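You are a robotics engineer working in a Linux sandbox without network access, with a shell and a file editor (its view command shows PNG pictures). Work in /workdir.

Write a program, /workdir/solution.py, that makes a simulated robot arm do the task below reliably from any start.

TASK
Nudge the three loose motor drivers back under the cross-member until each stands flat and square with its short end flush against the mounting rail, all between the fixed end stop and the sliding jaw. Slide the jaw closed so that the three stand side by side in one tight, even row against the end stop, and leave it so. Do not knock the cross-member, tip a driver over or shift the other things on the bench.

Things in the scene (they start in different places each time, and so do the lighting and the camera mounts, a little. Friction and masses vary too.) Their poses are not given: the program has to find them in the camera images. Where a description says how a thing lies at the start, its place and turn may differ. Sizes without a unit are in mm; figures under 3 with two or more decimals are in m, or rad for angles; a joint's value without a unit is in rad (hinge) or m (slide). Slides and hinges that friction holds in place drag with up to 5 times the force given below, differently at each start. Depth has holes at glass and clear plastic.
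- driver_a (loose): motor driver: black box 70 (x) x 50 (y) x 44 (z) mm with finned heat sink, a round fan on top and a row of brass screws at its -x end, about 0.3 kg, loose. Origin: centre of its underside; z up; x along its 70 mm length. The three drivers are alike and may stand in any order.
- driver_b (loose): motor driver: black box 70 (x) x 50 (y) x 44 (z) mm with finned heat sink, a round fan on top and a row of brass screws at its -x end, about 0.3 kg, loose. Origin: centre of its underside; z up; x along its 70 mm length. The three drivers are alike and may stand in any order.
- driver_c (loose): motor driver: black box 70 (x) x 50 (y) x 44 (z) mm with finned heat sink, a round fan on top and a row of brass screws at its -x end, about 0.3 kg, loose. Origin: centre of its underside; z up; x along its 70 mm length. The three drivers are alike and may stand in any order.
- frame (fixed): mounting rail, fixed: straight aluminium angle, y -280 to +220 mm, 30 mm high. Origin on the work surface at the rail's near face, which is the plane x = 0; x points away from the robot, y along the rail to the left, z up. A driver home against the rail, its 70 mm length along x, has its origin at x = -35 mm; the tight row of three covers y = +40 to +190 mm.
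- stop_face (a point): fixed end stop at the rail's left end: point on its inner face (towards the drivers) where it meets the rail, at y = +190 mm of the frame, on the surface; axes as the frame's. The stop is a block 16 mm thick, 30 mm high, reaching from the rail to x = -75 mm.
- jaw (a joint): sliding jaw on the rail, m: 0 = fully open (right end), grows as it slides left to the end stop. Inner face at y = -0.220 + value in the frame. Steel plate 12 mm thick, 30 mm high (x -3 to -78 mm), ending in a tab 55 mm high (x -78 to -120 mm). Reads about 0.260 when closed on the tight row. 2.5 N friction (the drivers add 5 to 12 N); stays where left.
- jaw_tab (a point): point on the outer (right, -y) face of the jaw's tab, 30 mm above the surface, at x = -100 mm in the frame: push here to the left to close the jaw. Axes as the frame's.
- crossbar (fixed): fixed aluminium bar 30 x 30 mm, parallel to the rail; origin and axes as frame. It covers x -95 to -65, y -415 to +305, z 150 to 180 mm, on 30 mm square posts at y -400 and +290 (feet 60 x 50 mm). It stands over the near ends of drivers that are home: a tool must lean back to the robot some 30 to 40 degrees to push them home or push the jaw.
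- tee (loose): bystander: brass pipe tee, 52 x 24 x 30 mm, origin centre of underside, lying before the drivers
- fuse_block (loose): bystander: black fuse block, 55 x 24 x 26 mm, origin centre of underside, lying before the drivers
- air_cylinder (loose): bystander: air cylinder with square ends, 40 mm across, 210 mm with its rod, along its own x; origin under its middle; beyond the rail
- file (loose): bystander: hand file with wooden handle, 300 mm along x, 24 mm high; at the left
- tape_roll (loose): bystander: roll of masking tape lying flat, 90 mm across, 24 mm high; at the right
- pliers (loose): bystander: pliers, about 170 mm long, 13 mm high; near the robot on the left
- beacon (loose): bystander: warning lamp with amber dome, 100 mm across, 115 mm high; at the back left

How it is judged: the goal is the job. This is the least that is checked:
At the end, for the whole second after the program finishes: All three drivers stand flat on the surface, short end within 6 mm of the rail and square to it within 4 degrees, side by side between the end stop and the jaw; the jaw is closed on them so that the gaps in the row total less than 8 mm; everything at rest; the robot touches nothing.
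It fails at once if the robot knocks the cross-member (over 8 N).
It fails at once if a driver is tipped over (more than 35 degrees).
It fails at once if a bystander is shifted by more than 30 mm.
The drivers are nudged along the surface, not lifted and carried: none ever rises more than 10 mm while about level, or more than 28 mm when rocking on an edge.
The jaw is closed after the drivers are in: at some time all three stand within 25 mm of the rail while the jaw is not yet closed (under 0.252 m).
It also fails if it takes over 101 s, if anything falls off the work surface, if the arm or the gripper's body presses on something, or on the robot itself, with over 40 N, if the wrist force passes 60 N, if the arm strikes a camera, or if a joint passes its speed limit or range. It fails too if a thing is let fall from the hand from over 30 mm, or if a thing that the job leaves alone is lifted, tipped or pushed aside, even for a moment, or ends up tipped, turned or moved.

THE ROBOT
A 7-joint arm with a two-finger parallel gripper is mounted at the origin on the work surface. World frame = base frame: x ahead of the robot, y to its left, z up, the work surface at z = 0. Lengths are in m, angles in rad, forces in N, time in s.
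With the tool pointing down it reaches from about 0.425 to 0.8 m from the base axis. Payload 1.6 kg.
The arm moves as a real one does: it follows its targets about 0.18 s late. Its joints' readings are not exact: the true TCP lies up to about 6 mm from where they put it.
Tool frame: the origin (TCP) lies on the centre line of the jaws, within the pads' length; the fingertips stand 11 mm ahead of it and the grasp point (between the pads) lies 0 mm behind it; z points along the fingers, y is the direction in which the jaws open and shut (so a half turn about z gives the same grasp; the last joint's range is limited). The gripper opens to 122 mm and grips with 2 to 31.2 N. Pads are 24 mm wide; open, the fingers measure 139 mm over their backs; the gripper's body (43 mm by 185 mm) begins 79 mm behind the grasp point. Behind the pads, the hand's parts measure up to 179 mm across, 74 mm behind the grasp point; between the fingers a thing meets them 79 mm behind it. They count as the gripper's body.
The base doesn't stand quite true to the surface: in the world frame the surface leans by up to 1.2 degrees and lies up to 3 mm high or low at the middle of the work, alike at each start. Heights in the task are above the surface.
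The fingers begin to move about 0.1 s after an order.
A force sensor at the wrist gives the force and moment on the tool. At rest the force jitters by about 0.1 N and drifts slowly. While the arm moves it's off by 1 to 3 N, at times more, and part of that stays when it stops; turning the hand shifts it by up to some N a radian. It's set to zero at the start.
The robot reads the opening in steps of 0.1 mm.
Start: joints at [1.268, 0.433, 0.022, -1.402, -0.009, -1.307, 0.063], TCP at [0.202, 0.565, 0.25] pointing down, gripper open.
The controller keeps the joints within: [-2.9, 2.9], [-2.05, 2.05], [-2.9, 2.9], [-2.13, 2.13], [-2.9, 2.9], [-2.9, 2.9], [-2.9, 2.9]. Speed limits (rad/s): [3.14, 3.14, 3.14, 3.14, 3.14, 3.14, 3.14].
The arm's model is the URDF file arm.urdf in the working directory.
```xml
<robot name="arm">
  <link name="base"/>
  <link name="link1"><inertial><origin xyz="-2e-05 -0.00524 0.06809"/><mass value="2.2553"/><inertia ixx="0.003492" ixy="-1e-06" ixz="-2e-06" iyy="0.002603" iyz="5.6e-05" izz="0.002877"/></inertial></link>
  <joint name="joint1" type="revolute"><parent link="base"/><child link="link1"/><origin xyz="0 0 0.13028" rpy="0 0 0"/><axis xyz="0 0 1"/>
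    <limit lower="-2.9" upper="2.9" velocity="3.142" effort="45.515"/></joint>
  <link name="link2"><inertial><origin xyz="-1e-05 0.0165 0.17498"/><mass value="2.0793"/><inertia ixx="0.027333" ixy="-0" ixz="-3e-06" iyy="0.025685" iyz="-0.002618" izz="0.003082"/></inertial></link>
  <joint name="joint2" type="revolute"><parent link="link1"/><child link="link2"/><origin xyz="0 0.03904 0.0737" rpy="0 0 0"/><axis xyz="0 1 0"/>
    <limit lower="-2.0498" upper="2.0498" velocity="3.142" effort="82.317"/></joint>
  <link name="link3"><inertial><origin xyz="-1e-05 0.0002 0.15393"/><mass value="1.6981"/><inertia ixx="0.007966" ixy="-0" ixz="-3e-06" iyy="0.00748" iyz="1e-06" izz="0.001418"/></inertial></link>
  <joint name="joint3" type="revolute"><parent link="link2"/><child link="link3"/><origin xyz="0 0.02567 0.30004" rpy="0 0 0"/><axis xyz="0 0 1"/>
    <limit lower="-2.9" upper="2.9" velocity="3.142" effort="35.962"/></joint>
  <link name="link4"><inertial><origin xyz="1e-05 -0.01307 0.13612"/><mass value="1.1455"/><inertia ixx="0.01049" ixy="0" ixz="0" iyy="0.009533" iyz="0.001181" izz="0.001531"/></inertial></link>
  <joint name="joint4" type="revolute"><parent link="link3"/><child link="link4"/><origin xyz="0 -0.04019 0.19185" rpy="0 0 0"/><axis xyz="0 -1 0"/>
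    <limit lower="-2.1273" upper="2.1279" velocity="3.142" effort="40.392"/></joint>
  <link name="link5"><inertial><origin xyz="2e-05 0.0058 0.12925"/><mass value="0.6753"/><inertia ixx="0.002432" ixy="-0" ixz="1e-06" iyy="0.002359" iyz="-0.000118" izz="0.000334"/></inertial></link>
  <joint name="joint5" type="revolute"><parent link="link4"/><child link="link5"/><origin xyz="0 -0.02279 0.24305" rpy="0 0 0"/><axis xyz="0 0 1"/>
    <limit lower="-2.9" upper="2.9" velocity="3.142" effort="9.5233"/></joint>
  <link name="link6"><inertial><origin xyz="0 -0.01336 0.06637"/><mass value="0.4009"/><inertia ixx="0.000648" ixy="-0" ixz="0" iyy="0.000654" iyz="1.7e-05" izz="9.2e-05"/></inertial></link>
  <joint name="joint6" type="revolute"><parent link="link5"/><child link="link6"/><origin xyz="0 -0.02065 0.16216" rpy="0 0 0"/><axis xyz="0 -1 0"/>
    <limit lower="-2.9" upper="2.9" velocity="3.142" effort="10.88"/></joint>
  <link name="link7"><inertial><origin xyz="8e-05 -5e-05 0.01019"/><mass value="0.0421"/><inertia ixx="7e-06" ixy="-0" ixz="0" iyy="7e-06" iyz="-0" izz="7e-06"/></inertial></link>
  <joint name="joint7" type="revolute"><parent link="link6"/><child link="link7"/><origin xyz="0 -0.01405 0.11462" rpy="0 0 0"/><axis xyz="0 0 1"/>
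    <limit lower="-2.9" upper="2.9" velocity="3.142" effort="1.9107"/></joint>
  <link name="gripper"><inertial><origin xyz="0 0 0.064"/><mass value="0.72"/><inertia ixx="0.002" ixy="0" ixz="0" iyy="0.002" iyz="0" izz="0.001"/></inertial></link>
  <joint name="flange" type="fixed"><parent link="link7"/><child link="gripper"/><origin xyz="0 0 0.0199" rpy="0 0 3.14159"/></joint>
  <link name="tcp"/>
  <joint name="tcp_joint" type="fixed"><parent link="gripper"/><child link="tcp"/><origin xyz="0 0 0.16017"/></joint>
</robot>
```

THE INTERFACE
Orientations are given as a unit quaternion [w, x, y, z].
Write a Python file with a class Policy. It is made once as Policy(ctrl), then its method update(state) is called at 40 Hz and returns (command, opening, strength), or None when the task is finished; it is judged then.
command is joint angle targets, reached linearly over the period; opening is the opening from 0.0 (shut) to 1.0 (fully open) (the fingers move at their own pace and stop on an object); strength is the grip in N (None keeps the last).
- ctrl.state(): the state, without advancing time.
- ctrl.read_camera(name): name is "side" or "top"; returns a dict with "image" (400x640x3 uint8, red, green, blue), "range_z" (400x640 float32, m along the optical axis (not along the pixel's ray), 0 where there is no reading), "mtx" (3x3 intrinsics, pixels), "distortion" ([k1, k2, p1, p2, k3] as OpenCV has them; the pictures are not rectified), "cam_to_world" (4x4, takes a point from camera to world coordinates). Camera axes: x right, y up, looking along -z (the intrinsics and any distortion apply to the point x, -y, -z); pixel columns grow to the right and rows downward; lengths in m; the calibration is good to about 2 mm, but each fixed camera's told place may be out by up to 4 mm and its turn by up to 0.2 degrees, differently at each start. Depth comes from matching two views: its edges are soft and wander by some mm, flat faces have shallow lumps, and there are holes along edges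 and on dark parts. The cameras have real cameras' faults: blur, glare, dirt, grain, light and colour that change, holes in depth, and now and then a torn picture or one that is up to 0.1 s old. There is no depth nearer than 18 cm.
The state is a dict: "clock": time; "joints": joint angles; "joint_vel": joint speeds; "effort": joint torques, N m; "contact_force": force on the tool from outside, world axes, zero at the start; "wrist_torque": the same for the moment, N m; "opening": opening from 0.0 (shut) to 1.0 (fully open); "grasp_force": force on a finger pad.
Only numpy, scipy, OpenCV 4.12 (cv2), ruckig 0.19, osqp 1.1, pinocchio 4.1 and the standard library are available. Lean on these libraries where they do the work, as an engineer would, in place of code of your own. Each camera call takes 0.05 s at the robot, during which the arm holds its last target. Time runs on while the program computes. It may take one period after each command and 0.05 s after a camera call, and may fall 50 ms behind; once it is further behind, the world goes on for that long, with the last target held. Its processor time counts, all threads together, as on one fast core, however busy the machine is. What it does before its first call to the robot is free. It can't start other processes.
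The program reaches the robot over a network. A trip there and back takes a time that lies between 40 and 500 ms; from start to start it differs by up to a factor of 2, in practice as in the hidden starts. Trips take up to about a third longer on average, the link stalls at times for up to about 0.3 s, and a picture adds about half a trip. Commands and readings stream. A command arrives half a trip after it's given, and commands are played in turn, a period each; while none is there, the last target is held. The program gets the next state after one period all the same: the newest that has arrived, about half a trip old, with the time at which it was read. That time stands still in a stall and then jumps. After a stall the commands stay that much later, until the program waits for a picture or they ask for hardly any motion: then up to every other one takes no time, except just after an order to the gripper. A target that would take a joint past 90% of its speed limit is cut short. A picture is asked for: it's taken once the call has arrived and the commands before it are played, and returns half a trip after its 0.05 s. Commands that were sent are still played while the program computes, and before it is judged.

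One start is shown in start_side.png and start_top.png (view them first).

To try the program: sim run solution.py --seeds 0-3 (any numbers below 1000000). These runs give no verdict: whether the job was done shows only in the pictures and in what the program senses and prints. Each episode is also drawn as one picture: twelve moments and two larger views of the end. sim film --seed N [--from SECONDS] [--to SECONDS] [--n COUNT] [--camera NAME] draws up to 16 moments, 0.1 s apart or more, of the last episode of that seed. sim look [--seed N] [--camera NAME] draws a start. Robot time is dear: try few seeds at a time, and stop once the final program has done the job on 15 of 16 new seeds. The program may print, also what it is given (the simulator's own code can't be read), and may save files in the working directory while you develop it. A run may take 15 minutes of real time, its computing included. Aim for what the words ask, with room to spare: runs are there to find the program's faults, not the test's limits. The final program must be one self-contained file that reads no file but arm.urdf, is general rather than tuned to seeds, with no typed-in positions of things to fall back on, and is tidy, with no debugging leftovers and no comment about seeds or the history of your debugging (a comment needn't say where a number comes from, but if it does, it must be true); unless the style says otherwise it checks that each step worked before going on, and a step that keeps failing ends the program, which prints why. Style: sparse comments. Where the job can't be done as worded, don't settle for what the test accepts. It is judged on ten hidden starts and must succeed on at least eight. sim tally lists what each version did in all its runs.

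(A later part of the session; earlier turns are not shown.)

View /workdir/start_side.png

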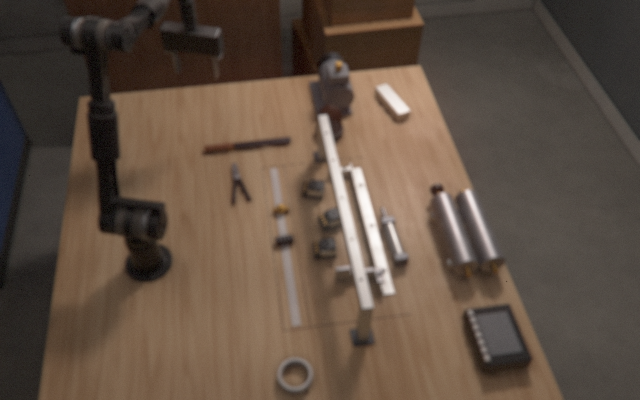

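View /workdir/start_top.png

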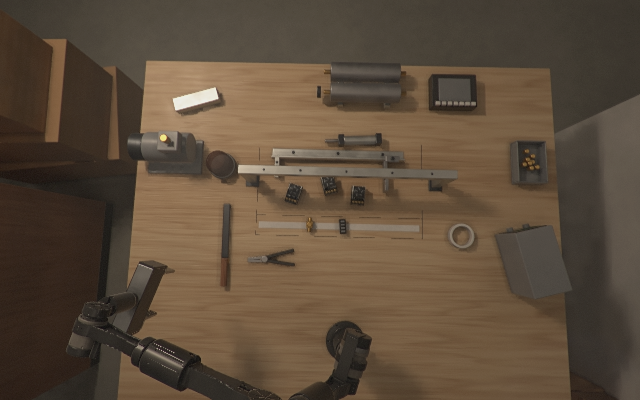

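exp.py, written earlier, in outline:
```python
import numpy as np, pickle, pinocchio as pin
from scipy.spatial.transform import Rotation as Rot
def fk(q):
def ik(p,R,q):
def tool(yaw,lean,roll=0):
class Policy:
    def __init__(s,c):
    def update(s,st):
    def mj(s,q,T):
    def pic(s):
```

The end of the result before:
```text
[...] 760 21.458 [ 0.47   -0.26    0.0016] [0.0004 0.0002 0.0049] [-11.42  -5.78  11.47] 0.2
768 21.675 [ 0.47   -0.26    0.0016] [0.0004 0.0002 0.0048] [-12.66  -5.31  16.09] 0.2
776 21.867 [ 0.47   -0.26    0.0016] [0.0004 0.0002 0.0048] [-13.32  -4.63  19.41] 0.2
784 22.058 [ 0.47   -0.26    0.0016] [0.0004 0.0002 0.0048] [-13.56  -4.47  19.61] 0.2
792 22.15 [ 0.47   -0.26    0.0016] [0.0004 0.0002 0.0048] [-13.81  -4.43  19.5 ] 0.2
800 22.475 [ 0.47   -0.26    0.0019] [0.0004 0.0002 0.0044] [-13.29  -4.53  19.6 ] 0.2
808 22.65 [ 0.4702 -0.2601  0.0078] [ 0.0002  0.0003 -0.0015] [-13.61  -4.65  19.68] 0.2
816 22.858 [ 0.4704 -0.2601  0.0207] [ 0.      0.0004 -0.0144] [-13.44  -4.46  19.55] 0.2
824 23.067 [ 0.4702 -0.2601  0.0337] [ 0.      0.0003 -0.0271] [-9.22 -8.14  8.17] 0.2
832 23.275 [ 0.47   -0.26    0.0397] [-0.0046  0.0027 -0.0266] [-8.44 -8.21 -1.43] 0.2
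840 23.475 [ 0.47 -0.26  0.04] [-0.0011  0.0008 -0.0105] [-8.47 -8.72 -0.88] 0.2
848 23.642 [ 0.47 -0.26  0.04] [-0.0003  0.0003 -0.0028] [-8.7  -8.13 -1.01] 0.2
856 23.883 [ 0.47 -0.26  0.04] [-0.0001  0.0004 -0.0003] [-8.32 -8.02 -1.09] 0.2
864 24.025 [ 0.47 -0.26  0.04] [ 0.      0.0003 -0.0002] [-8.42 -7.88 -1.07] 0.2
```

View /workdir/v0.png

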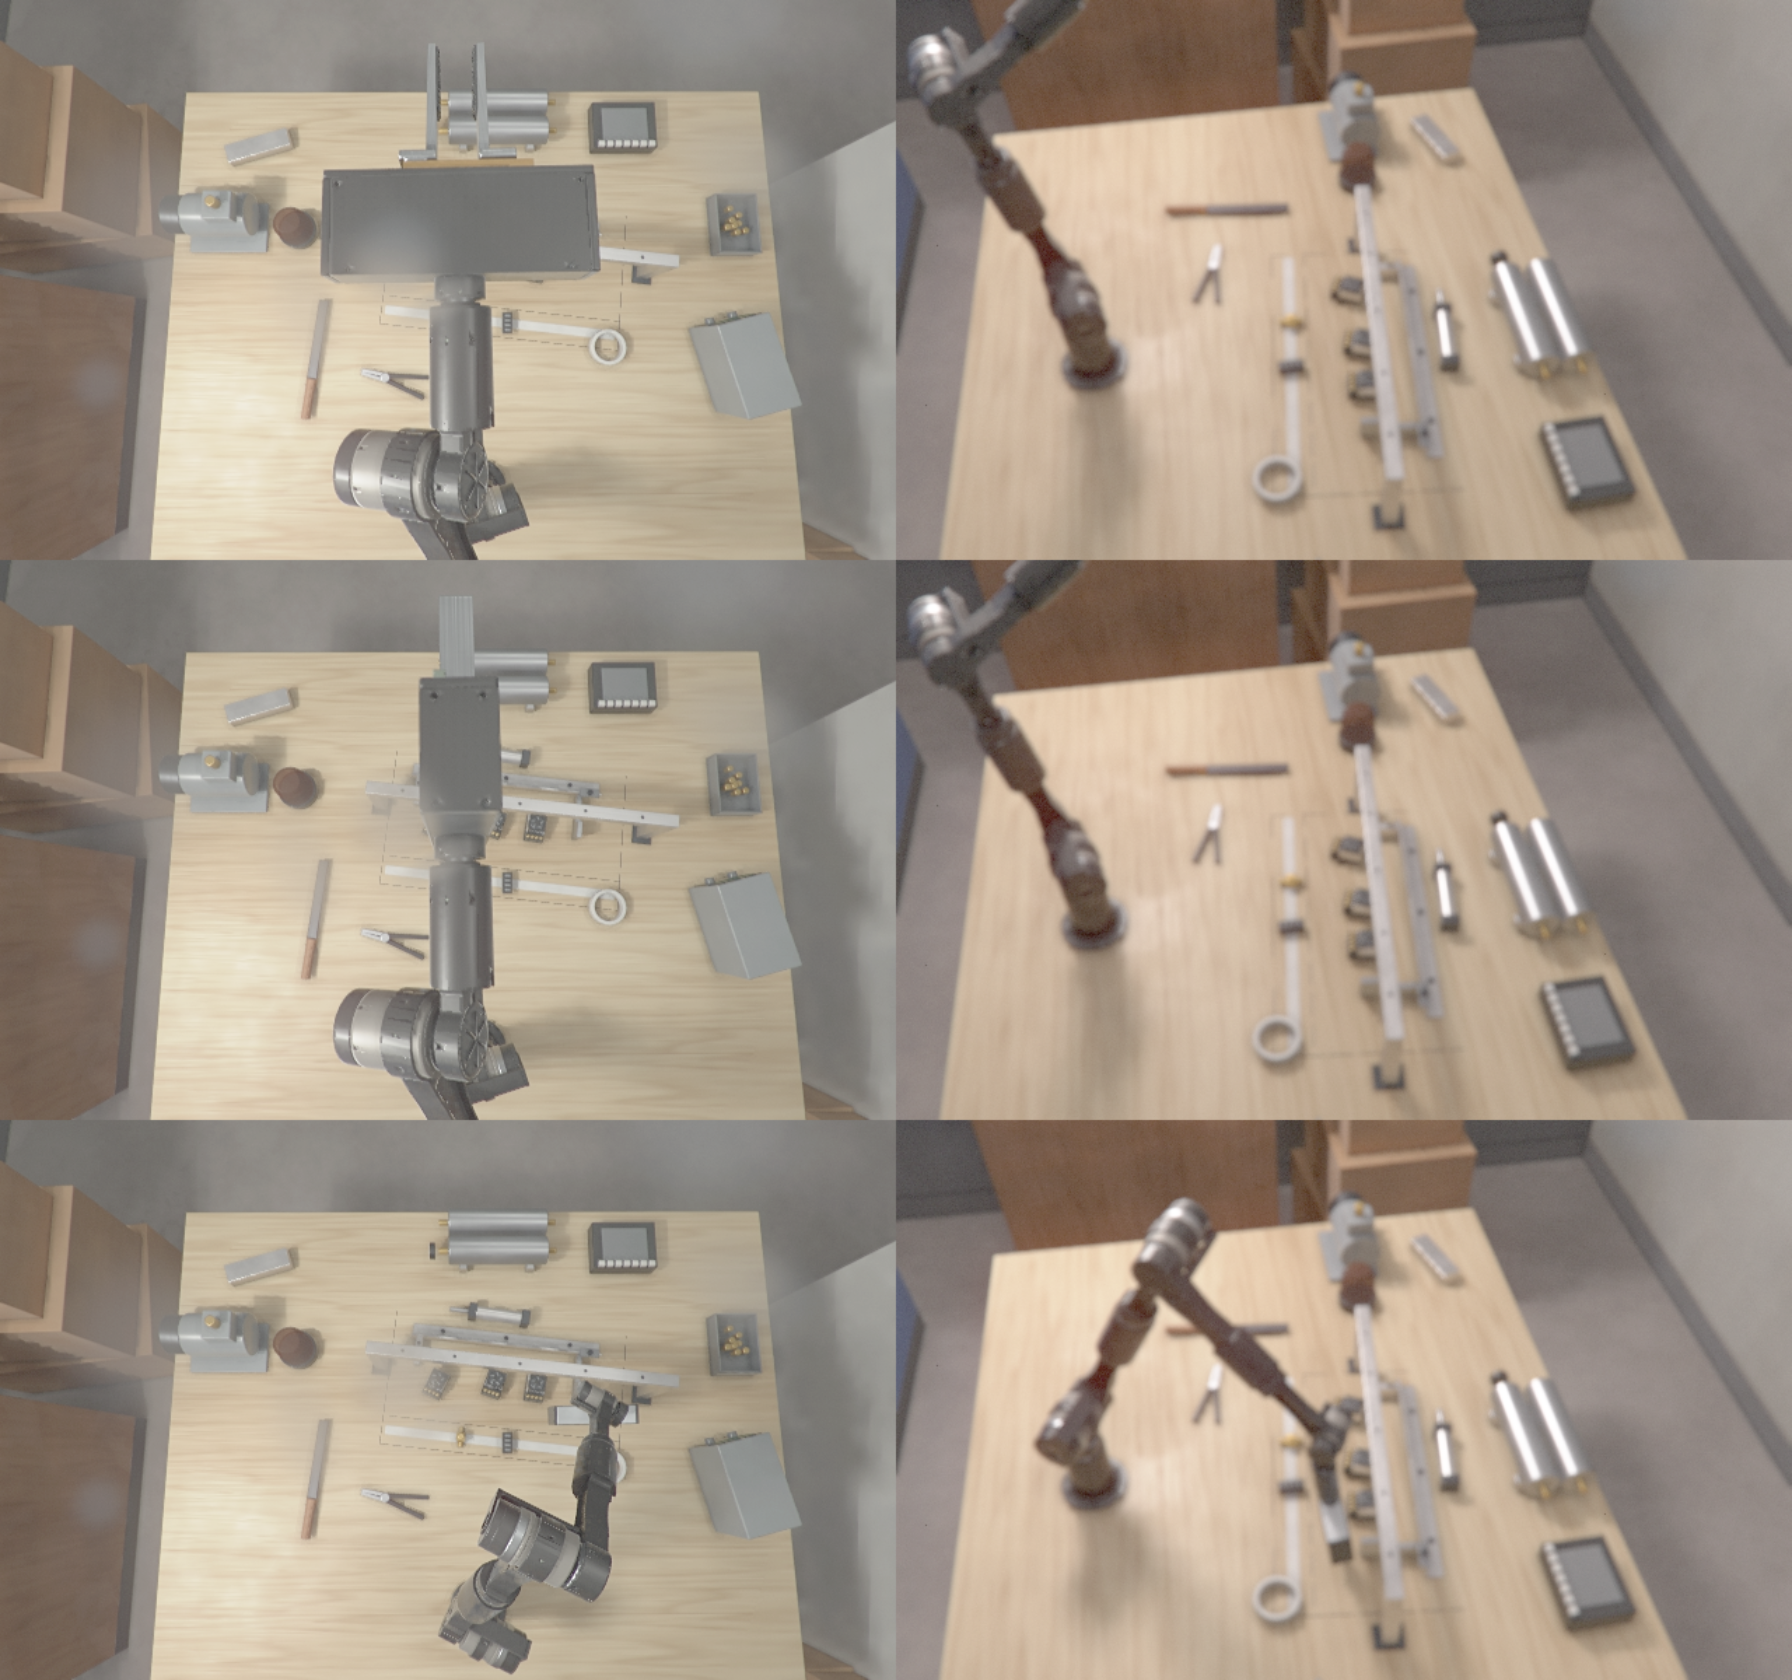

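```bash
cd /workdir; cat > reach.py <<'E'
from exp import *
np.set_printoptions(precision=2,suppress=True,linewidth=200)
def tl(yaw,lean): return Rot.from_euler('ZYX',[yaw,-lean,np.pi]).as_matrix()
for x,y,yaw in [(.45,0,0),(.5,0,0),(.5,0,.45),(.5,0,-.45),(.55,0,0),(.55,.1,0),(.53,-.1,0)]:
  print(x,y,yaw)
  for q3 in (-1.2,-.8,-.4,0,.4,.8,1.2):
    q=np.array([-q3*.8,.4,q3,-2,0,-.6,0]);best=None
    for l in range(-10,50):
        q=ik(np.array([x,y,.022]),tl(yaw,np.radians(l)),q)
        if q[3]<-2.10 or np.linalg.norm(fk(q)[0]-[x,y,.022])>1e-4:break
        best=(l,q.copy())
    print('   ',q3,best)
E
python3 reach.py; python3 - <<'E'
import pickle,numpy as np,cv2
log,pics=pickle.load(open('/workdir/data/exp.pkl','rb'))
a=[cv2.resize(p[0]['image'][20:140,270:390,::-1],None,fx=7,fy=7,interpolation=cv2.INTER_CUBIC) for p in pics[:2]]
cv2.imwrite('/workdir/v0.png',np.hstack(a))
print(pics[0][0]['range_z'][160,330])
E
```

View /workdir/v0.png

```text
0.45 0 0
    -1.2 (17, array([ 0.83,  0.96, -1.2 , -2.1 ,  1.48, -0.86, -1.22]))
    -0.8 (14, array([ 0.66,  0.65, -0.8 , -2.1 ,  1.02, -0.52, -0.87]))
    -0.4 (8, array([ 0.39,  0.5 , -0.4 , -2.1 ,  0.4 , -0.47, -0.3 ]))
    0 (1, array([ 0.07,  0.44,  0.  , -2.09, -0.  , -0.59,  0.08]))
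    0.4 (-4, array([-0.24,  0.44,  0.4 , -2.09, -0.24, -0.72,  0.31]))
    0.8 (-9, array([-0.54,  0.51,  0.8 , -2.09, -0.42, -0.89,  0.52]))
    1.2 None
0.5 0 0
    -1.2 (26, array([ 0.81,  1.  , -1.2 , -2.09,  1.73, -0.85, -1.39]))
    -0.8 (24, array([ 0.63,  0.68, -0.8 , -2.09,  1.42, -0.45, -1.24]))
    -0.4 (19, array([ 0.38,  0.52, -0.4 , -2.1 ,  0.67, -0.28, -0.56]))
    0 (11, array([ 0.07,  0.45,  0.  , -2.1 , -0.04, -0.4 ,  0.11]))
    0.4 (5, array([-0.25,  0.45,  0.4 , -2.09, -0.34, -0.57,  0.39]))
    0.8 (0, array([-0.54,  0.51,  0.8 , -2.09, -0.54, -0.76,  0.59]))
    1.2 (-3, array([-0.8 ,  0.66,  1.2 , -2.1 , -0.74, -0.98,  0.82]))
0.5 0 0.45
    -1.2 (30, array([ 0.63,  1.04, -1.2 , -2.09,  1.79, -1.17, -1.98]))
    -0.8 (28, array([ 0.45,  0.7 , -0.8 , -2.09,  1.57, -0.73, -1.93]))
    -0.4 (24, array([ 0.22,  0.52, -0.4 , -2.1 ,  1.18, -0.44, -1.61]))
    0 (15, array([-0.  ,  0.45,  0.  , -2.1 ,  0.31, -0.38, -0.73]))
    0.4 (6, array([-0.27,  0.45,  0.4 , -2.09, -0.25, -0.55, -0.16]))
    0.8 (1, array([-0.55,  0.5 ,  0.8 , -2.1 , -0.54, -0.73,  0.14]))
    1.2 (-4, array([-0.78,  0.67,  1.2 , -2.09, -0.76, -1.01,  0.39]))
0.5 0 -0.45
    -1.2 (30, array([ 0.98,  1.05, -1.2 , -2.09,  1.66, -0.59, -0.77]))
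    -0.8 (27, array([ 0.8 ,  0.72, -0.8 , -2.09,  1.1 , -0.23, -0.36]))
    -0.4 (17, array([ 0.48,  0.54, -0.4 , -2.09,  0.12, -0.3 ,  0.5 ]))
    0 (11, array([ 0.13,  0.46,  0.  , -2.1 , -0.25, -0.43,  0.79]))
    0.4 (5, array([-0.22,  0.45,  0.4 , -2.09, -0.4 , -0.59,  0.91]))
    0.8 (0, array([-0.54,  0.51,  0.8 , -2.09, -0.54, -0.76,  1.04]))
    1.2 (-3, array([-0.82,  0.66,  1.2 , -2.1 , -0.72, -0.96,  1.25]))
0.55 0 0
    -1.2 (36, array([ 0.78,  1.08, -1.2 , -2.09,  2.03, -0.89, -1.58]))
    -0.8 (34, array([ 0.58,  0.73, -0.8 , -2.09,  1.93, -0.48, -1.72]))
    -0.4 (31, array([ 0.31,  0.56, -0.4 , -2.09,  1.68, -0.2 , -1.61]))
    0 (20, array([ 0.07,  0.48,  0.  , -2.1 , -0.12, -0.22,  0.18]))
    0.4 (14, array([-0.25,  0.47,  0.4 , -2.1 , -0.52, -0.41,  0.55]))
    0.8 (9, array([-0.55,  0.53,  0.8 , -2.09, -0.71, -0.62,  0.73]))
    1.2 (6, array([-0.8 ,  0.68,  1.2 , -2.1 , -0.91, -0.88,  0.92]))
0.55 0.1 0
    -1.2 (39, array([ 1.04,  1.1 , -1.2 , -2.1 ,  2.11, -0.75, -1.42]))
    -0.8 (36, array([ 0.83,  0.75, -0.8 , -2.09,  2.07, -0.35, -1.64]))
    -0.4 (33, array([ 0.52,  0.57, -0.4 , -2.1 ,  2.15, -0.1 , -1.89]))
    0 (20, array([ 0.28,  0.5 ,  0.  , -2.09, -0.42, -0.24,  0.68]))
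    0.4 (15, array([-0.05,  0.48,  0.4 , -2.1 , -0.66, -0.42,  0.87]))
    0.8 (11, array([-0.35,  0.53,  0.8 , -2.1 , -0.81, -0.62,  1.  ]))
    1.2 (7, array([-0.61,  0.69,  1.2 , -2.09, -0.95, -0.9 ,  1.13]))
0.53 -0.1 0
    -1.2 (35, array([ 0.51,  1.07, -1.2 , -2.1 ,  1.98, -1.04, -1.78]))
    -0.8 (33, array([ 0.33,  0.73, -0.8 , -2.09,  1.83, -0.61, -1.86]))
    -0.4 (30, array([ 0.06,  0.55, -0.4 , -2.1 ,  1.56, -0.32, -1.71]))
    0 (21, array([-0.16,  0.47,  0.  , -2.1 ,  0.26, -0.22, -0.41]))
    0.4 (13, array([-0.46,  0.46,  0.4 , -2.1 , -0.38, -0.41,  0.21]))
    0.8 (8, array([-0.75,  0.52,  0.8 , -2.1 , -0.64, -0.62,  0.48]))
    1.2 (4, array([-1.  ,  0.67,  1.2 , -2.09, -0.86, -0.89,  0.69]))
0.32192397
```

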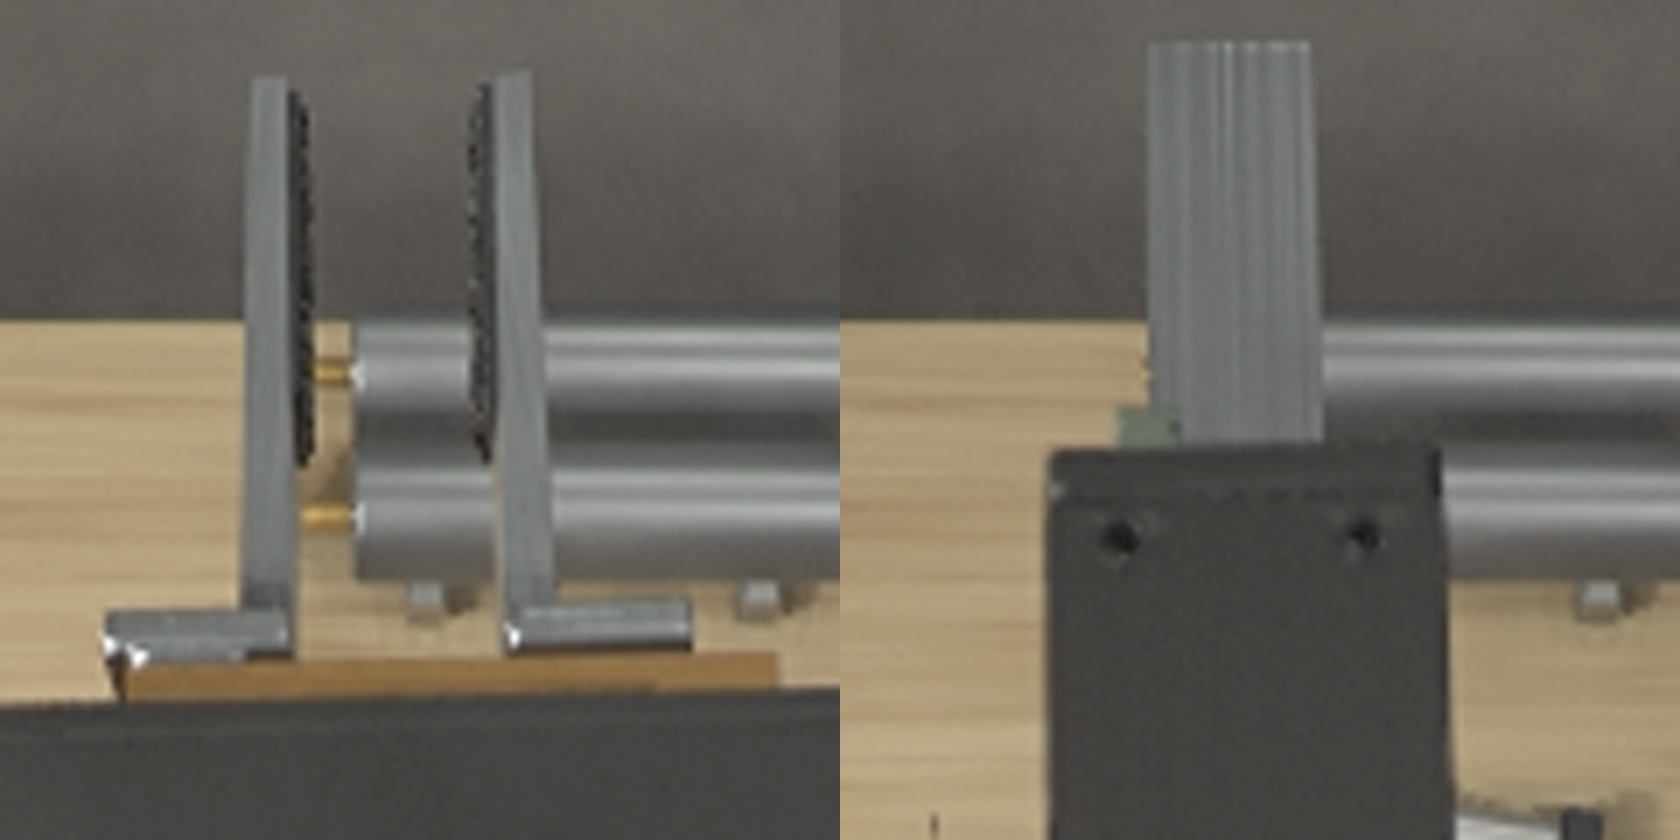

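```bash
cd /workdir; cat > solution.py <<'E'
"""Push three motor drivers against the rail, then close the sliding jaw on them.

A hand pose is (x, y, z, yaw) of the fingertips' leading edge in the rail's frame.
The hand leans back as far as the elbow allows at that reach.
"""
from collections import deque

import cv2
import numpy as np
import pinocchio as pin
from ruckig import InputParameter, Ruckig, Trajectory
from scipy.optimize import least_squares
from scipy.spatial.transform import Rotation
from scipy.special import ndtr

DT = 0.025
TIME_LIMIT = 101.0
ATTEMPTS = 3

# Parts as boxes standing on the surface: (x0, x1, y0, y1, height).
DRIVER = [(-0.035, 0.035, -0.025, 0.025, 0.029), (-0.013, 0.034, -0.023, 0.023, 0.044)]
RAIL = [(0.0, 0.006, -0.280, 0.220, 0.030), (0.0, 0.035, -0.280, 0.220, 0.005)]
STOP = [(-0.075, 0.0, 0.190, 0.206, 0.030)]
JAW = [(-0.078, -0.003, -0.012, 0.0, 0.030), (-0.120, -0.078, -0.012, 0.0, 0.055)]
HALF_LENGTH, HALF_WIDTH = 0.035, 0.025
JAW_OPEN_Y, JAW_CLOSED_Y, JAW_THICKNESS = -0.220, 0.040, 0.012
BAR_LOW, BAR_HIGH = np.array([-0.095, -0.415, 0.150]), np.array([-0.065, 0.305, 0.180])
POSTS_Y = (-0.400, 0.290)

# Tool frame.
LEADING_EDGE = np.array([0.012, 0.0, 0.011])
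FINGER_WIDTH, FINGER_THICKNESS, MAX_OPENING = 0.024, 0.0085, 0.122
HAND = [((-0.012, -0.025, -0.074), (0.012, 0.025, 0.011)),
        ((-0.022, -0.093, -0.155), (0.022, 0.093, -0.074)),
        ((-0.025, -0.025, -0.255), (0.025, 0.025, -0.155)),
        ((-0.050, -0.090, -0.335), (0.050, 0.090, -0.255))]

ELBOW_SWIVEL = -0.9  # joint 3: shortens the least reach and keeps the wrist off its singularity
LEAN_BY_REACH = ([0.405, 0.570], np.radians([0.0, 32.0]))
FORK_GAP = 0.022
PUSH_Z, TAB_Z, HOVER_Z = 0.018, 0.024, 0.085
TAB_X, LOOK_X = -0.090, -0.245
PLACE_ERROR = 0.013  # camera and arm together
BAR_MARGIN = 0.012
DEPTH_BLUR = 0.004


class Failure(Exception):
    pass


def to_local(xy, pose):
    c, s = np.cos(pose[2]), np.sin(pose[2])
    dx, dy = xy[..., 0] - pose[0], xy[..., 1] - pose[1]
    return np.stack([c * dx + s * dy, c * dy - s * dx], -1)


def box_distance(points, low, high):
    """Signed distance to an axis-aligned box."""
    d = np.maximum(np.asarray(low) - points, points - np.asarray(high))
    return np.linalg.norm(np.maximum(d, 0), axis=-1) + np.minimum(d.max(-1), 0)


def footprint_distance(xy, boxes, pose=(0.0, 0.0, 0.0)):
    local = to_local(xy, pose)
    return np.min([box_distance(local, (b[0], b[2]), (b[1], b[3])) for b in boxes], axis=0)


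def gap_to_rail(driver):
    """Distance from the rail to the farther corner of the driver's leading end."""
    return -driver[0] - HALF_LENGTH * np.cos(driver[2]) + HALF_WIDTH * abs(np.sin(driver[2]))


class Frame:
    def __init__(self, origin, axes):
        self.origin, self.axes = origin, axes

    def from_world(self, points):
        return (points - self.origin) @ self.axes

    def to_world(self, points):
        return points @ self.axes.T + self.origin

    def moved(self, x=0.0, y=0.0, z=0.0, yaw=0.0):
        turn = Rotation.from_euler("z", yaw).as_matrix()
        return Frame(self.to_world(np.array([x, y, z])), self.axes @ turn)


# ---------------------------------------------------------------- perception

def point_cloud(pictures):
    """World points (NaN in holes) from the median depth, and the camera's place."""
    stack = np.array([p["range_z"] for p in pictures], float)
    count = (stack > 0).sum(0)
    stack = np.sort(np.where(stack > 0, stack, np.nan), axis=0)
    middle = np.stack([np.maximum(count - 1, 0) // 2, count // 2])
    depth = np.take_along_axis(stack, middle, 0).mean(0)
    camera = pictures[0]
    rows, cols = np.indices(depth.shape, dtype=float)
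    rays = cv2.undistortPoints(np.stack([cols, rows], -1).reshape(-1, 1, 2), camera["mtx"],
                               np.asarray(camera["distortion"], float)).reshape(*depth.shape, 2)
    points = np.stack([rays[..., 0] * depth, -rays[..., 1] * depth, -depth], -1)
    pose = np.asarray(camera["cam_to_world"])
    return points @ pose[:3, :3].T + pose[:3, 3], pose[:3, 3]


class View:
    """Camera rays that reach the bay clear of the cross-member, and the heights seen along them."""

    def __init__(self, cloud, eye, frame):
        p, eye = frame.from_world(cloud.reshape(-1, 3)), frame.from_world(eye)
        p = p[(p[:, 0] > -0.32) & (p[:, 0] < 0.05) & (abs(p[:, 1]) < 0.3) & (p[:, 2] < 0.075)]
        slope = (eye[:2] - p[:, :2]) / (eye[2] - p[:, 2:])
        ground = p[:, :2] - slope * p[:, 2:]
        at_bar = ground[:, :1] + slope[:, :1] * [BAR_LOW[2], BAR_HIGH[2]]
        clear = (at_bar.max(1) < BAR_LOW[0] - 0.008) | (at_bar.min(1) > BAR_HIGH[0] + 0.008)
        self.points, self.slope, self.ground = p[clear], slope[clear], ground[clear]

    def render(self, rays, boxes, pose):
        """Heights a soft-edged depth camera would report for the boxes at this pose."""
        heights = np.zeros(len(rays))
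        for x0, x1, y0, y1, top in boxes:
            levels = top * np.linspace(0.92, 0.08, 6)[:, None, None]
            u, v = to_local(self.ground[rays] + self.slope[rays] * levels, pose).T
            inside = ((ndtr((u - x0) / DEPTH_BLUR) - ndtr((u - x1) / DEPTH_BLUR))
                      * (ndtr((v - y0) / DEPTH_BLUR) - ndtr((v - y1) / DEPTH_BLUR)))
            heights = np.maximum(heights, top * np.maximum.accumulate(inside, 1).mean(1))
        return heights

    def fit(self, boxes, guesses, others=(), free=(0, 1, 2), reach=0.018):
        """Refine the best guess; returns the pose and the share of the part's rays that agree."""
        xy = self.points[:, :2]
        near = np.min([footprint_distance(xy, boxes, g) for g in guesses], axis=0) < reach
        rays, free = np.flatnonzero(near), list(free)
        if len(rays) < 30:
            return np.array(guesses[0], float), 0.0
        behind = np.zeros(len(rays))
        for other in others:
            behind = np.maximum(behind, self.render(rays, *other))

        def error(pose):
            return np.maximum(self.render(rays, boxes, pose), behind) - self.points[rays, 2]

        pose = np.array(min(guesses, key=lambda g: np.abs(error(g)).sum()), float)

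        def residual(values):
            pose[free] = values
            return error(pose)

        pose[free] = least_squares(residual, pose[free], loss="soft_l1", f_scale=0.003, xtol=1e-3,
                                   x_scale=np.array([0.01, 0.01, 0.3])[free], max_nfev=15).x
        on_part = self.render(rays, boxes, pose) > 0.015
        agree = abs(error(pose)[on_part]) < 0.010
        return pose, agree.sum() / max(len(agree), 15)


def find_frame(cloud, eye):
    p = cloud[(cloud[..., 0] > 0.3) & (cloud[..., 0] < 0.9) & (abs(cloud[..., 1]) < 0.5)]
    plane, terms = np.zeros(3), np.c_[p[:, :2], np.ones(len(p))]
    for band in (0.025, 0.012, 0.006, 0.004):
        flat = abs(terms @ plane - p[:, 2]) < band
        plane = np.linalg.lstsq(terms[flat], p[flat, 2], rcond=None)[0]
    up = np.array([-plane[0], -plane[1], 1.0])
    up /= np.linalg.norm(up)
    height = (cloud - [0, 0, plane[2]]) @ up

    level = abs(height - BAR_HIGH[2]) < 0.010
    count, labels, stats, _ = cv2.connectedComponentsWithStats(
        cv2.dilate(level.astype(np.uint8), np.ones((3, 3), np.uint8)))
    length = BAR_HIGH[1] - BAR_LOW[1]
    for label in [i for i in range(1, count) if stats[i, cv2.CC_STAT_AREA] > 500]:
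        top = (labels == label) & level
        bar = cloud[top] - np.outer(height[top], up)
        centre = bar.mean(0)
        along = np.linalg.svd(bar - centre, full_matrices=False)[2][0]
        along *= np.sign(along[1])
        frame = Frame(centre, np.c_[np.cross(along, up), along, up])
        local = frame.from_world(bar)
        low, high = np.percentile(local[:, 1], [0.3, 99.7])
        if abs(high - low - length) < 0.04 and local[:, 0].std() < 0.015:
            middle = (BAR_LOW + BAR_HIGH) / 2
            frame = frame.moved(x=-middle[0], y=(low + high) / 2 - middle[1])
            view = View(cloud, eye, frame)
            (_, y, _), agreement = view.fit(STOP, [(0, 0, 0)], [(RAIL, (0, 0, 0))], [1], 0.012)
            if agreement > 0.5 and abs(y) < 0.02:
                return frame.moved(y=y)
    raise Failure("cannot make out the cross-member and the end stop")


def find_jaw(view):
    """The y of the jaw's inner face; its tab is the rightmost tall thing before the bay."""
    x, y, z = view.points.T
    tall = y[(x > -0.118) & (x < -0.085) & (y < JAW_CLOSED_Y + 0.02) & (z > 0.035)]
    if len(tall) >= 8:
        outer = np.sort(tall)[3]
        guesses = [(0, outer + shift, 0) for shift in (0.006, 0.012, 0.018)]
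        pose, agreement = view.fit(JAW[1:], guesses, free=[1], reach=0.008)
        if agreement > 0.4:
            return pose[1]
    raise Failure("cannot make out the jaw")


def find_drivers(view, jaw_y):
    """Poses (x, y, yaw) of the three drivers, from left to right."""
    x, y, z = view.points.T
    tall = (z > 0.035) & (x > -0.2) & (x < -0.004) & (y > jaw_y + 0.004) & (y < STOP[0][2])
    lanes = np.unique(np.round(y[tall] / 0.004)) * 0.004
    if len(lanes) < 20:
        raise Failure("cannot make out three drivers")
    fixed = [(RAIL + STOP, (0, 0, 0)), (JAW, (0, jaw_y, 0))]
    drivers = []
    for lane in np.quantile(lanes, [5 / 6, 1 / 2, 1 / 6]):
        seen = view.points[tall & (abs(y - lane) < HALF_WIDTH)]
        if len(seen) < 5:
            raise Failure("cannot make out three drivers")
        drivers.append((np.median(seen[:, 0]) - 0.012, np.median(seen[:, 1]), 0.0))
    agreement = [0.0] * 3
    for spread in ([(dx, 0, yaw) for dx in (-0.012, 0, 0.012) for yaw in (-0.4, 0, 0.4)], [0]):
        for i in range(3):
            others = fixed + [(DRIVER, d) for j, d in enumerate(drivers) if j != i]
            guesses = [np.add(drivers[i], offset) for offset in spread]
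            drivers[i], agreement[i] = view.fit(DRIVER, guesses, others, reach=0.012)
    if min(agreement) < 0.7:
        raise Failure("what stands in the bay does not look like three upright drivers")
    return drivers


class Scene:
    def __init__(self, cloud, eye, frame):
        view = View(cloud, eye, frame)
        self.jaw_y = find_jaw(view)
        self.drivers = find_drivers(view, self.jaw_y)
        p = view.points[view.points[:, 2] > 0.011]
        known = [footprint_distance(p[:, :2], DRIVER, d) for d in self.drivers]
        known.append(footprint_distance(p[:, :2], JAW, (0, self.jaw_y, 0)))
        self.clutter = p[(np.min(known, axis=0) > 0.012) & (p[:, 0] < JAW[1][0]), :2]


# ------------------------------------------------------------------ planning

def plan_slide(scene, index):
    """Driver poses along a gentle curve that ends square to the rail and clear of the rest."""
    x0, y0, yaw0 = scene.drivers[index]
    run = -HALF_LENGTH - x0
    if run < 0.025:
        return np.array([[x0, y0, 0.0], [max(x0, -HALF_LENGTH) + 1e-4, y0, 0.0]])
    obstacles = [(STOP, (0, 0, 0)), (JAW, (0, scene.jaw_y, 0))]
    obstacles += [(DRIVER, d) for i, d in enumerate(scene.drivers) if i != index]
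    outline = np.array([(u, v) for u in np.linspace(-HALF_LENGTH, HALF_LENGTH, 7)
                        for v in (-HALF_WIDTH, HALF_WIDTH)])
    x = np.linspace(0, run, 25)
    bend = 0.8 * run
    t = np.minimum(x / bend, 1)
    best = (np.inf, None, None)
    for shift in np.arange(-0.045, 0.0451, 0.003):
        y = y0 + bend * np.tan(yaw0) * t * (1 - t) ** 2 + shift * t ** 2 * (3 - 2 * t)
        yaw = np.arctan(np.tan(yaw0) * (1 - t) * (1 - 3 * t) + 6 * shift / bend * t * (1 - t))
        c, s = np.cos(yaw)[:, None], np.sin(yaw)[:, None]
        swept = np.stack([x0 + x[:, None] + c * outline[:, 0] - s * outline[:, 1],
                          y[:, None] + s * outline[:, 0] + c * outline[:, 1]], -1)
        room = np.min([footprint_distance(swept, *o).min(1) for o in obstacles], axis=0)
        curvature = abs(np.diff(yaw)).max() / x[1]
        cost = (curvature / 12) ** 2 + (np.maximum(0.02 - room, 0) ** 2).mean() / 0.005 ** 2
        cost += (shift / 0.02) ** 2 + 100 * (room[5:].min() < 0)
        if cost < best[0]:
            best = (cost, np.c_[x0 + x, y, yaw], room[5:].min())
    if best[2] < 0:
        raise Failure("no free path to the rail for a driver")
    return best[1]


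def behind(driver, distance=0.0):
    """Hand pose at the driver's near end, or some way short of it."""
    x, y, yaw = driver
    back = HALF_LENGTH + distance
    return np.array([x - back * np.cos(yaw), y - back * np.sin(yaw), PUSH_Z, yaw])


def plan_standoff(scene, driver):
    """How far behind the driver to come down, and the room that leaves round the fingers."""
    side = FORK_GAP / 2 + FINGER_THICKNESS
    options = []
    for standoff in np.arange(0.004, PLACE_ERROR + 0.002, 0.001):
        x, y, _, yaw = behind(driver, standoff)
        room = footprint_distance(scene.clutter, [(-FINGER_WIDTH, 0, -side, side)], (x, y, yaw))
        options.append((min(standoff, room.min(initial=1.0)), standoff))
    room, standoff = max(options)
    return standoff, room


def hovering(pose):
    return np.array([pose[0], pose[1], HOVER_Z, pose[3]])


class Arm:
    def __init__(self):
        self.model = pin.buildModelFromUrdf("arm.urdf")
        self.data = self.model.createData()
        self.tcp = self.model.getFrameId("tcp")
        near = [(BAR_LOW[0], y, z) for y in np.arange(BAR_LOW[1], BAR_HIGH[1], 0.01)
                for z in (BAR_LOW[2], BAR_HIGH[2])]
        posts = [(BAR_LOW[0], y + dy, z) for y in POSTS_Y for dy in (-0.015, 0.015)
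                 for z in np.arange(0, BAR_LOW[2], 0.01)]
        self.gantry = np.array(near + posts)

    def forward(self, q):
        pin.framesForwardKinematics(self.model, self.data, q)
        placement = self.data.oMf[self.tcp]
        return placement.translation.copy(), placement.rotation.copy()

    def tip(self, q, frame, point=LEADING_EDGE):
        position, axes = self.forward(q)
        return frame.from_world(position + axes @ point)

    def solve(self, pose, frame, q):
        edge = frame.to_world(pose[:3])
        lean = np.interp(np.hypot(edge[0], edge[1]), *LEAN_BY_REACH)
        axes = frame.axes @ pin.rpy.rpyToMatrix(np.pi, -lean, pose[3])
        goal = edge - axes @ LEADING_EDGE
        q = q.copy()
        q[2] = ELBOW_SWIVEL
        for _ in range(60):
            position, current = self.forward(q)
            error = np.r_[goal - position, pin.log3(axes @ current.T)]
            if np.linalg.norm(error) < 1e-5:
                if np.all(abs(q) < self.model.upperPositionLimit - 0.015):
                    return q
                break
            jac = pin.computeFrameJacobian(self.model, self.data, q, self.tcp, pin.LOCAL_WORLD_ALIGNED)
            jac[:, 2] = 0
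            step = jac.T @ np.linalg.solve(jac @ jac.T + 1e-6 * np.eye(6), error)
            q += step * min(1.0, 0.2 / abs(step).max())
        raise Failure(f"hand pose {np.round(pose, 3)} is out of reach")

    def bar_clearance(self, q, frame):
        position, axes = self.forward(q)
        points = (frame.to_world(self.gantry) - position) @ axes
        return min(box_distance(points, low, high).min() for low, high in HAND)


class Path:
    """Polyline of hand poses by arc length; turning counts as travel."""

    def __init__(self, poses):
        self.poses = np.array(poses)
        steps = np.linalg.norm(np.diff(self.poses, axis=0) * [1, 1, 1, 0.08], axis=1)
        self.marks = np.r_[0, np.cumsum(steps)]
        self.length = self.marks[-1]

    def at(self, s):
        return np.array([np.interp(s, self.marks, column) for column in self.poses.T])


# ----------------------------------------------------------------- execution

class Policy:
    def __init__(self, ctrl):
        self.ctrl = ctrl
        self.arm = Arm()
        self.state = ctrl.state()
        self.q = np.array(self.state["joints"], float)
        self.opening = FORK_GAP / MAX_OPENING
        self.forces = deque(maxlen=3)
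        self.stale = 0
        self.pose = None
        self.camera_frame = None
        self.frame = None  # the same frame, corrected by what the fingers touch
        self.zero = np.zeros(3)
        self.surface_known = False
        self.script = self.run()

    def update(self, state):
        self.stale = self.stale + 1 if state["clock"] == self.state["clock"] else 0
        self.state = state
        self.forces.append(np.array(state["contact_force"]))
        try:
            next(self.script)
        except StopIteration:
            return None
        return self.q, self.opening, 30.0

    def log(self, text):
        print(f"{self.state['clock']:5.1f} s  {text}")

    def run(self):
        try:
            yield from self.job()
        except Failure as failure:
            self.log(f"giving up: {failure}")
            try:
                if self.pose is not None and self.pose[2] < HOVER_Z:
                    yield from self.withdraw()
            except Failure as second:
                self.log(f"cannot withdraw: {second}")

    def job(self):
        scene = self.look(4)
        yield from self.leave_start(scene.drivers[0][1])
        for attempt in range(ATTEMPTS + 1):
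            loose = [i for i, d in enumerate(scene.drivers) if not self.is_home(d)]
            if not loose:
                break
            if attempt == ATTEMPTS:
                raise Failure("the drivers will not go home")
            scene = yield from self.push_drivers(scene, loose)
        for _ in range(ATTEMPTS):
            felt_tight = yield from self.close_jaw(scene)
            scene = yield from self.step_back_and_look()
            loose = [i for i, d in enumerate(scene.drivers) if not self.is_home(d)]
            if loose:
                scene = yield from self.push_drivers(scene, loose)
            if (felt_tight and scene.jaw_y > JAW_CLOSED_Y - 0.005
                    and all(self.is_home(d) for d in scene.drivers)):
                self.log("done: the row is tight against the stop and the rail")
                return
        raise Failure("the row will not close up")

    @staticmethod
    def is_home(driver):
        return driver[0] > -HALF_LENGTH - 0.005 and abs(driver[2]) < np.radians(12)

    def need_time(self, seconds):
        if self.state["clock"] + seconds > TIME_LIMIT:
            raise Failure("not enough time left for another try")

    def look(self, count=3):
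        for attempt in range(ATTEMPTS):
            cloud, eye = point_cloud([self.ctrl.read_camera("top") for _ in range(count)])
            try:
                frame = self.camera_frame or find_frame(cloud, eye)
                scene = Scene(cloud, eye, frame)
            except Failure as failure:
                if attempt == ATTEMPTS - 1:
                    raise
                self.log(f"looking again: {failure}")
                continue
            if self.camera_frame is None:
                self.camera_frame = self.frame = frame
            drivers = "; ".join(f"{1e3 * x:.0f}, {1e3 * y:.0f} mm, {np.degrees(yaw):.0f} deg"
                                for x, y, yaw in scene.drivers)
            self.log(f"seen: jaw {scene.jaw_y - JAW_OPEN_Y:.3f} m; drivers {drivers}")
            return scene

    def step_back_and_look(self):
        yield from self.move([LOOK_X, self.pose[1], HOVER_Z, 0.0])
        yield from self.settle(0.01)
        return self.look()

    def push_drivers(self, scene, indices):
        # A driver with little room behind it waits until touching the rail has refined the frame.
        for i in sorted(indices, key=lambda i: -plan_standoff(scene, scene.drivers[i])[1]):
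            self.need_time(14)
            yield from self.push_driver(scene, i)
        return (yield from self.step_back_and_look())

    def push_driver(self, scene, index):
        slide = plan_slide(scene, index)
        standoff, room = plan_standoff(scene, slide[0])
        if room < 0.003:
            raise Failure("no room for the fingers behind a driver")
        start = behind(slide[0], standoff)
        self.opening = FORK_GAP / MAX_OPENING
        yield from self.come_down(start)
        end = behind(slide[-1])
        path = [behind(d) for d in slide] + [end + [PLACE_ERROR + 0.005, 0, 0, 0]]
        touch = yield from self.follow(path, 0.028, push=[1, 0, 0], limit=9.0,
                                       creep=(2 * PLACE_ERROR + 0.005, 0.008))
        yield from self.withdraw()
        if touch is None:
            self.log("driver pushed, but the rail was not felt")
            return
        error = touch[0] + 2 * HALF_LENGTH
        self.log(f"driver stopped {1e3 * error:+.1f} mm from where the rail was expected")
        if abs(error) < PLACE_ERROR:
            scene.drivers[index] = np.array([-HALF_LENGTH, slide[-1][1], 0.0])
            self.frame = self.frame.moved(x=error)

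    def close_jaw(self, scene):
        self.need_time(12 + (JAW_CLOSED_Y - scene.jaw_y) / 0.03)
        offset = JAW_THICKNESS + FINGER_THICKNESS + 0.001
        self.opening = 0.0
        yield from self.come_down([TAB_X, scene.jaw_y - offset - PLACE_ERROR - 0.005, TAB_Z, 0.0])
        closed = np.array([TAB_X, JAW_CLOSED_Y - offset, TAB_Z, 0.0])
        touch = yield from self.follow([closed + [0, 0.035, 0, 0]], 0.032, push=[0, 1, 0], limit=30.0,
                                       creep=(0.035 + PLACE_ERROR, 0.009))
        reached = self.arm.tip(self.state["joints"], self.frame)[1]
        self.log(f"jaw stopped {1e3 * (reached - closed[1]):+.1f} mm from where it should close")
        yield from self.move([TAB_X, reached - 0.015, TAB_Z, 0.0], 0.06)
        yield from self.withdraw()
        return touch is not None and abs(reached - closed[1]) < PLACE_ERROR

    def come_down(self, pose):
        pose = np.array(pose)
        yield from self.move(hovering(pose))
        yield from self.settle(0.004)
        self.zero = np.mean(self.forces, axis=0)
        blocked = yield from self.follow([pose + [0, 0, 0.004, 0]], 0.06, push=[0, 0, -1], limit=8.0,
                                         creep=(0.012, 0.025))
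        if blocked is not None:
            raise Failure("the fingers met something on the way down")
        if not self.surface_known:
            yield from self.touch_surface()
        yield from self.move(pose, 0.05)
        yield from self.settle(0.002)
        self.zero = np.mean(self.forces, axis=0)

    def touch_surface(self):
        heel = LEADING_EDGE * [-1, 1, 1]
        yield from self.settle(0.002)
        self.zero = np.mean(self.forces, axis=0)
        drop = self.arm.tip(self.q, self.frame, heel)[2] + PLACE_ERROR + 0.002
        touch = yield from self.follow([self.pose - [0, 0, drop, 0]], 0.008, push=[0, 0, -1], limit=3.5)
        height = self.arm.tip(self.state["joints"], self.frame, heel)[2]
        if touch is None or abs(height) > 0.010:
            raise Failure("the surface is not where the camera puts it")
        self.log(f"surface felt at {1e3 * height:+.1f} mm")
        self.frame = self.frame.moved(z=height)
        self.pose[2] -= height
        self.surface_known = True

    def withdraw(self):
        """Back off and rise; at the rail, far enough back to pass beneath the cross-member."""
        x, y, z, yaw = self.pose
        back = 0.015 if x > -0.085 else 0.0
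        clear = np.array([x - back * np.cos(yaw), y - back * np.sin(yaw), z, yaw])
        yield from self.follow([clear, [min(clear[0], -0.150), clear[1], HOVER_Z, yaw]], 0.12)

    def leave_start(self, y):
        self.pose = np.array([LOOK_X + 0.03, y, HOVER_Z + 0.04, 0.0])
        try:
            goal = self.arm.solve(self.pose, self.frame, np.array([0.9, 0.7, 0, -2.0, 1.0, -0.6, -0.8]))
            request, trajectory = InputParameter(7), Trajectory(7)
            request.current_position, request.target_position = list(self.q), list(goal)
            request.max_velocity, request.max_acceleration = [1.0] * 7, [2.0] * 7
            request.max_jerk = [8.0] * 7
            Ruckig(7).calculate(request, trajectory)
            times = np.arange(DT, trajectory.duration + DT, DT).clip(max=trajectory.duration)
            joints = [np.array(trajectory.at_time(t)[0]) for t in times]
            self.check_clearance(joints[::4])
        except Failure:
            self.pose = None
            raise
        for self.q in joints:
            yield

    def check_clearance(self, joints):
        clearance = min(self.arm.bar_clearance(q, self.frame) for q in joints)
        if clearance < BAR_MARGIN:
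            raise Failure(f"the hand would pass within {1e3 * clearance:.0f} mm of the cross-member")

    def move(self, pose, speed=0.18):
        yield from self.follow([pose], speed)

    def follow(self, poses, speed, push=None, limit=None, creep=(0.0, 0.0), accel=0.4):
        """Follow the poses, going at creep[1] over the last creep[0].

        With `push`, stop once the force against that direction passes `limit`, and return
        where the fingertips are then; otherwise return None.
        """
        path = Path([self.pose, *poses])
        joints = [self.q]
        for s in np.linspace(0, path.length, int(path.length / 0.02) + 2):
            joints.append(self.arm.solve(path.at(s), self.frame, joints[-1]))
        self.check_clearance(joints[1:])
        s = v = 0.0
        while s < path.length:
            if push is not None and self.resistance(push) > limit:
                return self.arm.tip(self.state["joints"], self.frame)
            if push is None or self.stale < 3:  # do not press on blind while the link stalls
                left = path.length - s
                to_creep = np.sqrt(creep[1] ** 2 + 2 * accel * max(left - creep[0], 0))
                v = min(v + accel * DT, speed, to_creep, np.sqrt(2 * accel * left) + 0.002)
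                s = min(s + v * DT, path.length)
                self.pose = path.at(s)
                self.q = self.arm.solve(self.pose, self.frame, self.q)
            yield
        if push is not None:
            for _ in self.settle(0.002):
                if self.resistance(push) > limit:
                    return self.arm.tip(self.state["joints"], self.frame)
                yield
        return None

    def resistance(self, direction):
        return -(np.mean(self.forces, axis=0) - self.zero) @ self.frame.axes @ direction

    def settle(self, tolerance):
        goal = self.arm.tip(self.q, self.frame)
        for _ in range(int(1.5 / DT)):
            if np.linalg.norm(self.arm.tip(self.state["joints"], self.frame) - goal) < tolerance:
                return
            yield
E
cat > pt.py <<'E'
import pickle,glob,time,numpy as np
from solution import *
import solution as S
np.set_printoptions(precision=4,suppress=True,linewidth=200)
V=[]
for f in sorted(glob.glob('data/cap*')):
    o=pickle.load(open(f,'rb'))
    for sl in (slice(0,3),slice(2,5)):
        t=time.process_time();c,e=point_cloud(o['top'][sl]);t1=time.process_time();fr=find_frame(c,e);t2=time.process_time();sc=Scene(c,e,fr);t3=time.process_time()
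        v=View(c,e,fr)
        print(fr.origin,round(sc.jaw_y+.22,4),[ (np.array(d)*[1e3,1e3,57.3]).round(1).tolist() for d in sc.drivers],np.round([t1-t,t2-t1,t3-t2],2), v.fit(RAIL,[(0,0,0)],free=[0,2],reach=.012), [np.round(plan_standoff(sc,d),3).tolist() for d in sc.drivers])
    V.append((v,sc))
def res(p):
    S.DEPTH_BLUR=p[0]
    B=[(-p[1],p[1],-p[2],p[2],p[3]),(p[4],p[5],-p[6],p[6],p[7])]
    r=[]
    for v,sc in V:
        for d in sc.drivers:
            rays=np.flatnonzero(footprint_distance(v.points[:,:2],DRIVER,d)<.012)
            r.append(v.render(rays,B,d)-v.points[rays,2])
    return np.concatenate(r)
r=least_squares(res,[.004,.035,.025,.029,-.013,.034,.023,.044],x_scale=.001);print(r.x,r.fun.std())
E
python3 pt.py
```

```text
[ 0.6684 -0.0072 -0.0022] 0.0045 [[-117.7, 114.0, 1.6], [-131.7, 12.2, -2.4], [-140.0, -123.4, -10.7]] [0.23 0.19 1.14] (array([ 0.0036,  0.    , -0.0003]), np.float64(0.8333333333333334)) [[0.014, 0.014], [0.014, 0.014], [0.014, 0.014]]
[ 0.6685 -0.0083 -0.0023] 0.006 [[-118.0, 114.9, 1.1], [-131.8, 13.7, -3.3], [-140.0, -122.3, -10.0]] [0.16 0.16 1.07] (array([ 0.0039,  0.    , -0.0011]), np.float64(0.8219895287958116)) [[0.014, 0.014], [0.014, 0.014], [0.014, 0.014]]
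[ 0.6602 -0.0787 -0.0001] 0.001 [[-133.4, 131.0, -14.6], [-124.1, 9.1, 2.7], [-94.8, -112.3, -14.4]] [0.13 0.14 1.13] (array([0.0022, 0.    , 0.0008]), np.float64(0.7958115183246073)) [[0.014, 0.014], [0.014, 0.014], [0.014, 0.014]]
[ 0.6602 -0.0797 -0.0001] 0.0015 [[-133.6, 131.5, -15.0], [-124.0, 9.9, 3.3], [-95.0, -111.4, -14.7]] [0.1  0.15 1.04] (array([0.0025, 0.    , 0.0023]), np.float64(0.8195876288659794)) [[0.014, 0.014], [0.014, 0.014], [0.014, 0.014]]
[0.6461 0.0028 0.0036] 0.0354 [[-108.1, 116.3, -1.0], [-125.6, 8.2, 18.9], [-133.8, -110.3, -7.8]] [0.09 0.14 0.95] (array([ 0.003 ,  0.    , -0.0017]), np.float64(0.8275862068965517)) [[0.014, 0.014], [0.014, 0.014], [0.014, 0.014]]
[0.6459 0.0042 0.0036] 0.0336 [[-108.0, 115.1, -1.3], [-125.0, 6.3, 20.0], [-133.2, -112.1, -7.9]] [0.06 0.1  0.84] (array([ 0.0033,  0.    , -0.0033]), np.float64(0.7915057915057915)) [[0.014, 0.014], [0.014, 0.014], [0.014, 0.014]]
[ 0.664  -0.0472 -0.0023] 0.0014 [[-118.1, 138.3, -19.6], [-101.6, -11.7, -8.6], [-99.3, -117.6, -5.6]] [0.07 0.12 0.79] (array([ 0.0038,  0.    , -0.0074]), np.float64(0.835820895522388)) [[0.014, 0.014], [0.014, 0.014], [0.014, 0.014]]
[ 0.6641 -0.047  -0.0023] -0.0001 [[-118.2, 137.8, -18.4], [-101.4, -12.5, -9.2], [-99.7, -117.5, -6.2]] [0.07 0.12 0.79] (array([ 0.0034,  0.    , -0.0066]), np.float64(0.8217821782178217)) [[0.014, 0.014], [0.014, 0.014], [0.014, 0.014]]
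[ 0.6931 -0.0325 -0.0014] 0.0318 [[-100.6, 128.6, -3.4], [-124.7, 13.0, -3.9], [-93.7, -104.8, 4.5]] [0.09 0.13 0.82] (array([ 0.003 ,  0.    , -0.0016]), np.float64(0.7772020725388601)) [[0.014, 0.014], [0.014, 0.014], [0.014, 0.014]]
[ 0.6931 -0.0326 -0.0015] 0.0322 [[-99.4, 128.3, -3.9], [-124.6, 13.4, -4.1], [-94.0, -104.5, 5.5]] [0.13 0.09 0.75] (array([ 0.0029,  0.    , -0.0003]), np.float64(0.7564766839378239)) [[0.014, 0.014], [0.014, 0.014], [0.014, 0.014]]
[ 0.6722  0.0432 -0.0005] 0.002 [[-144.6, 142.2, -16.2], [-123.7, 18.6, 11.4], [-127.2, -119.0, -18.4]] [0.07 0.09 0.79] (array([ 0.0034,  0.    , -0.0048]), np.float64(0.8121827411167513)) [[0.014, 0.014], [0.014, 0.014], [0.014, 0.014]]
[ 0.6723  0.0437 -0.0006] 0.0007 [[-144.7, 142.0, -15.2], [-123.3, 17.6, 10.9], [-127.0, -118.8, -18.2]] [0.06 0.09 0.83] (array([ 0.0031,  0.    , -0.0062]), np.float64(0.8645833333333334)) [[0.014, 0.014], [0.014, 0.014], [0.014, 0.014]]
[ 0.0037  0.0343  0.0244  0.0295 -0.0126  0.0331  0.023   0.0442] 0.003415746958877687
```

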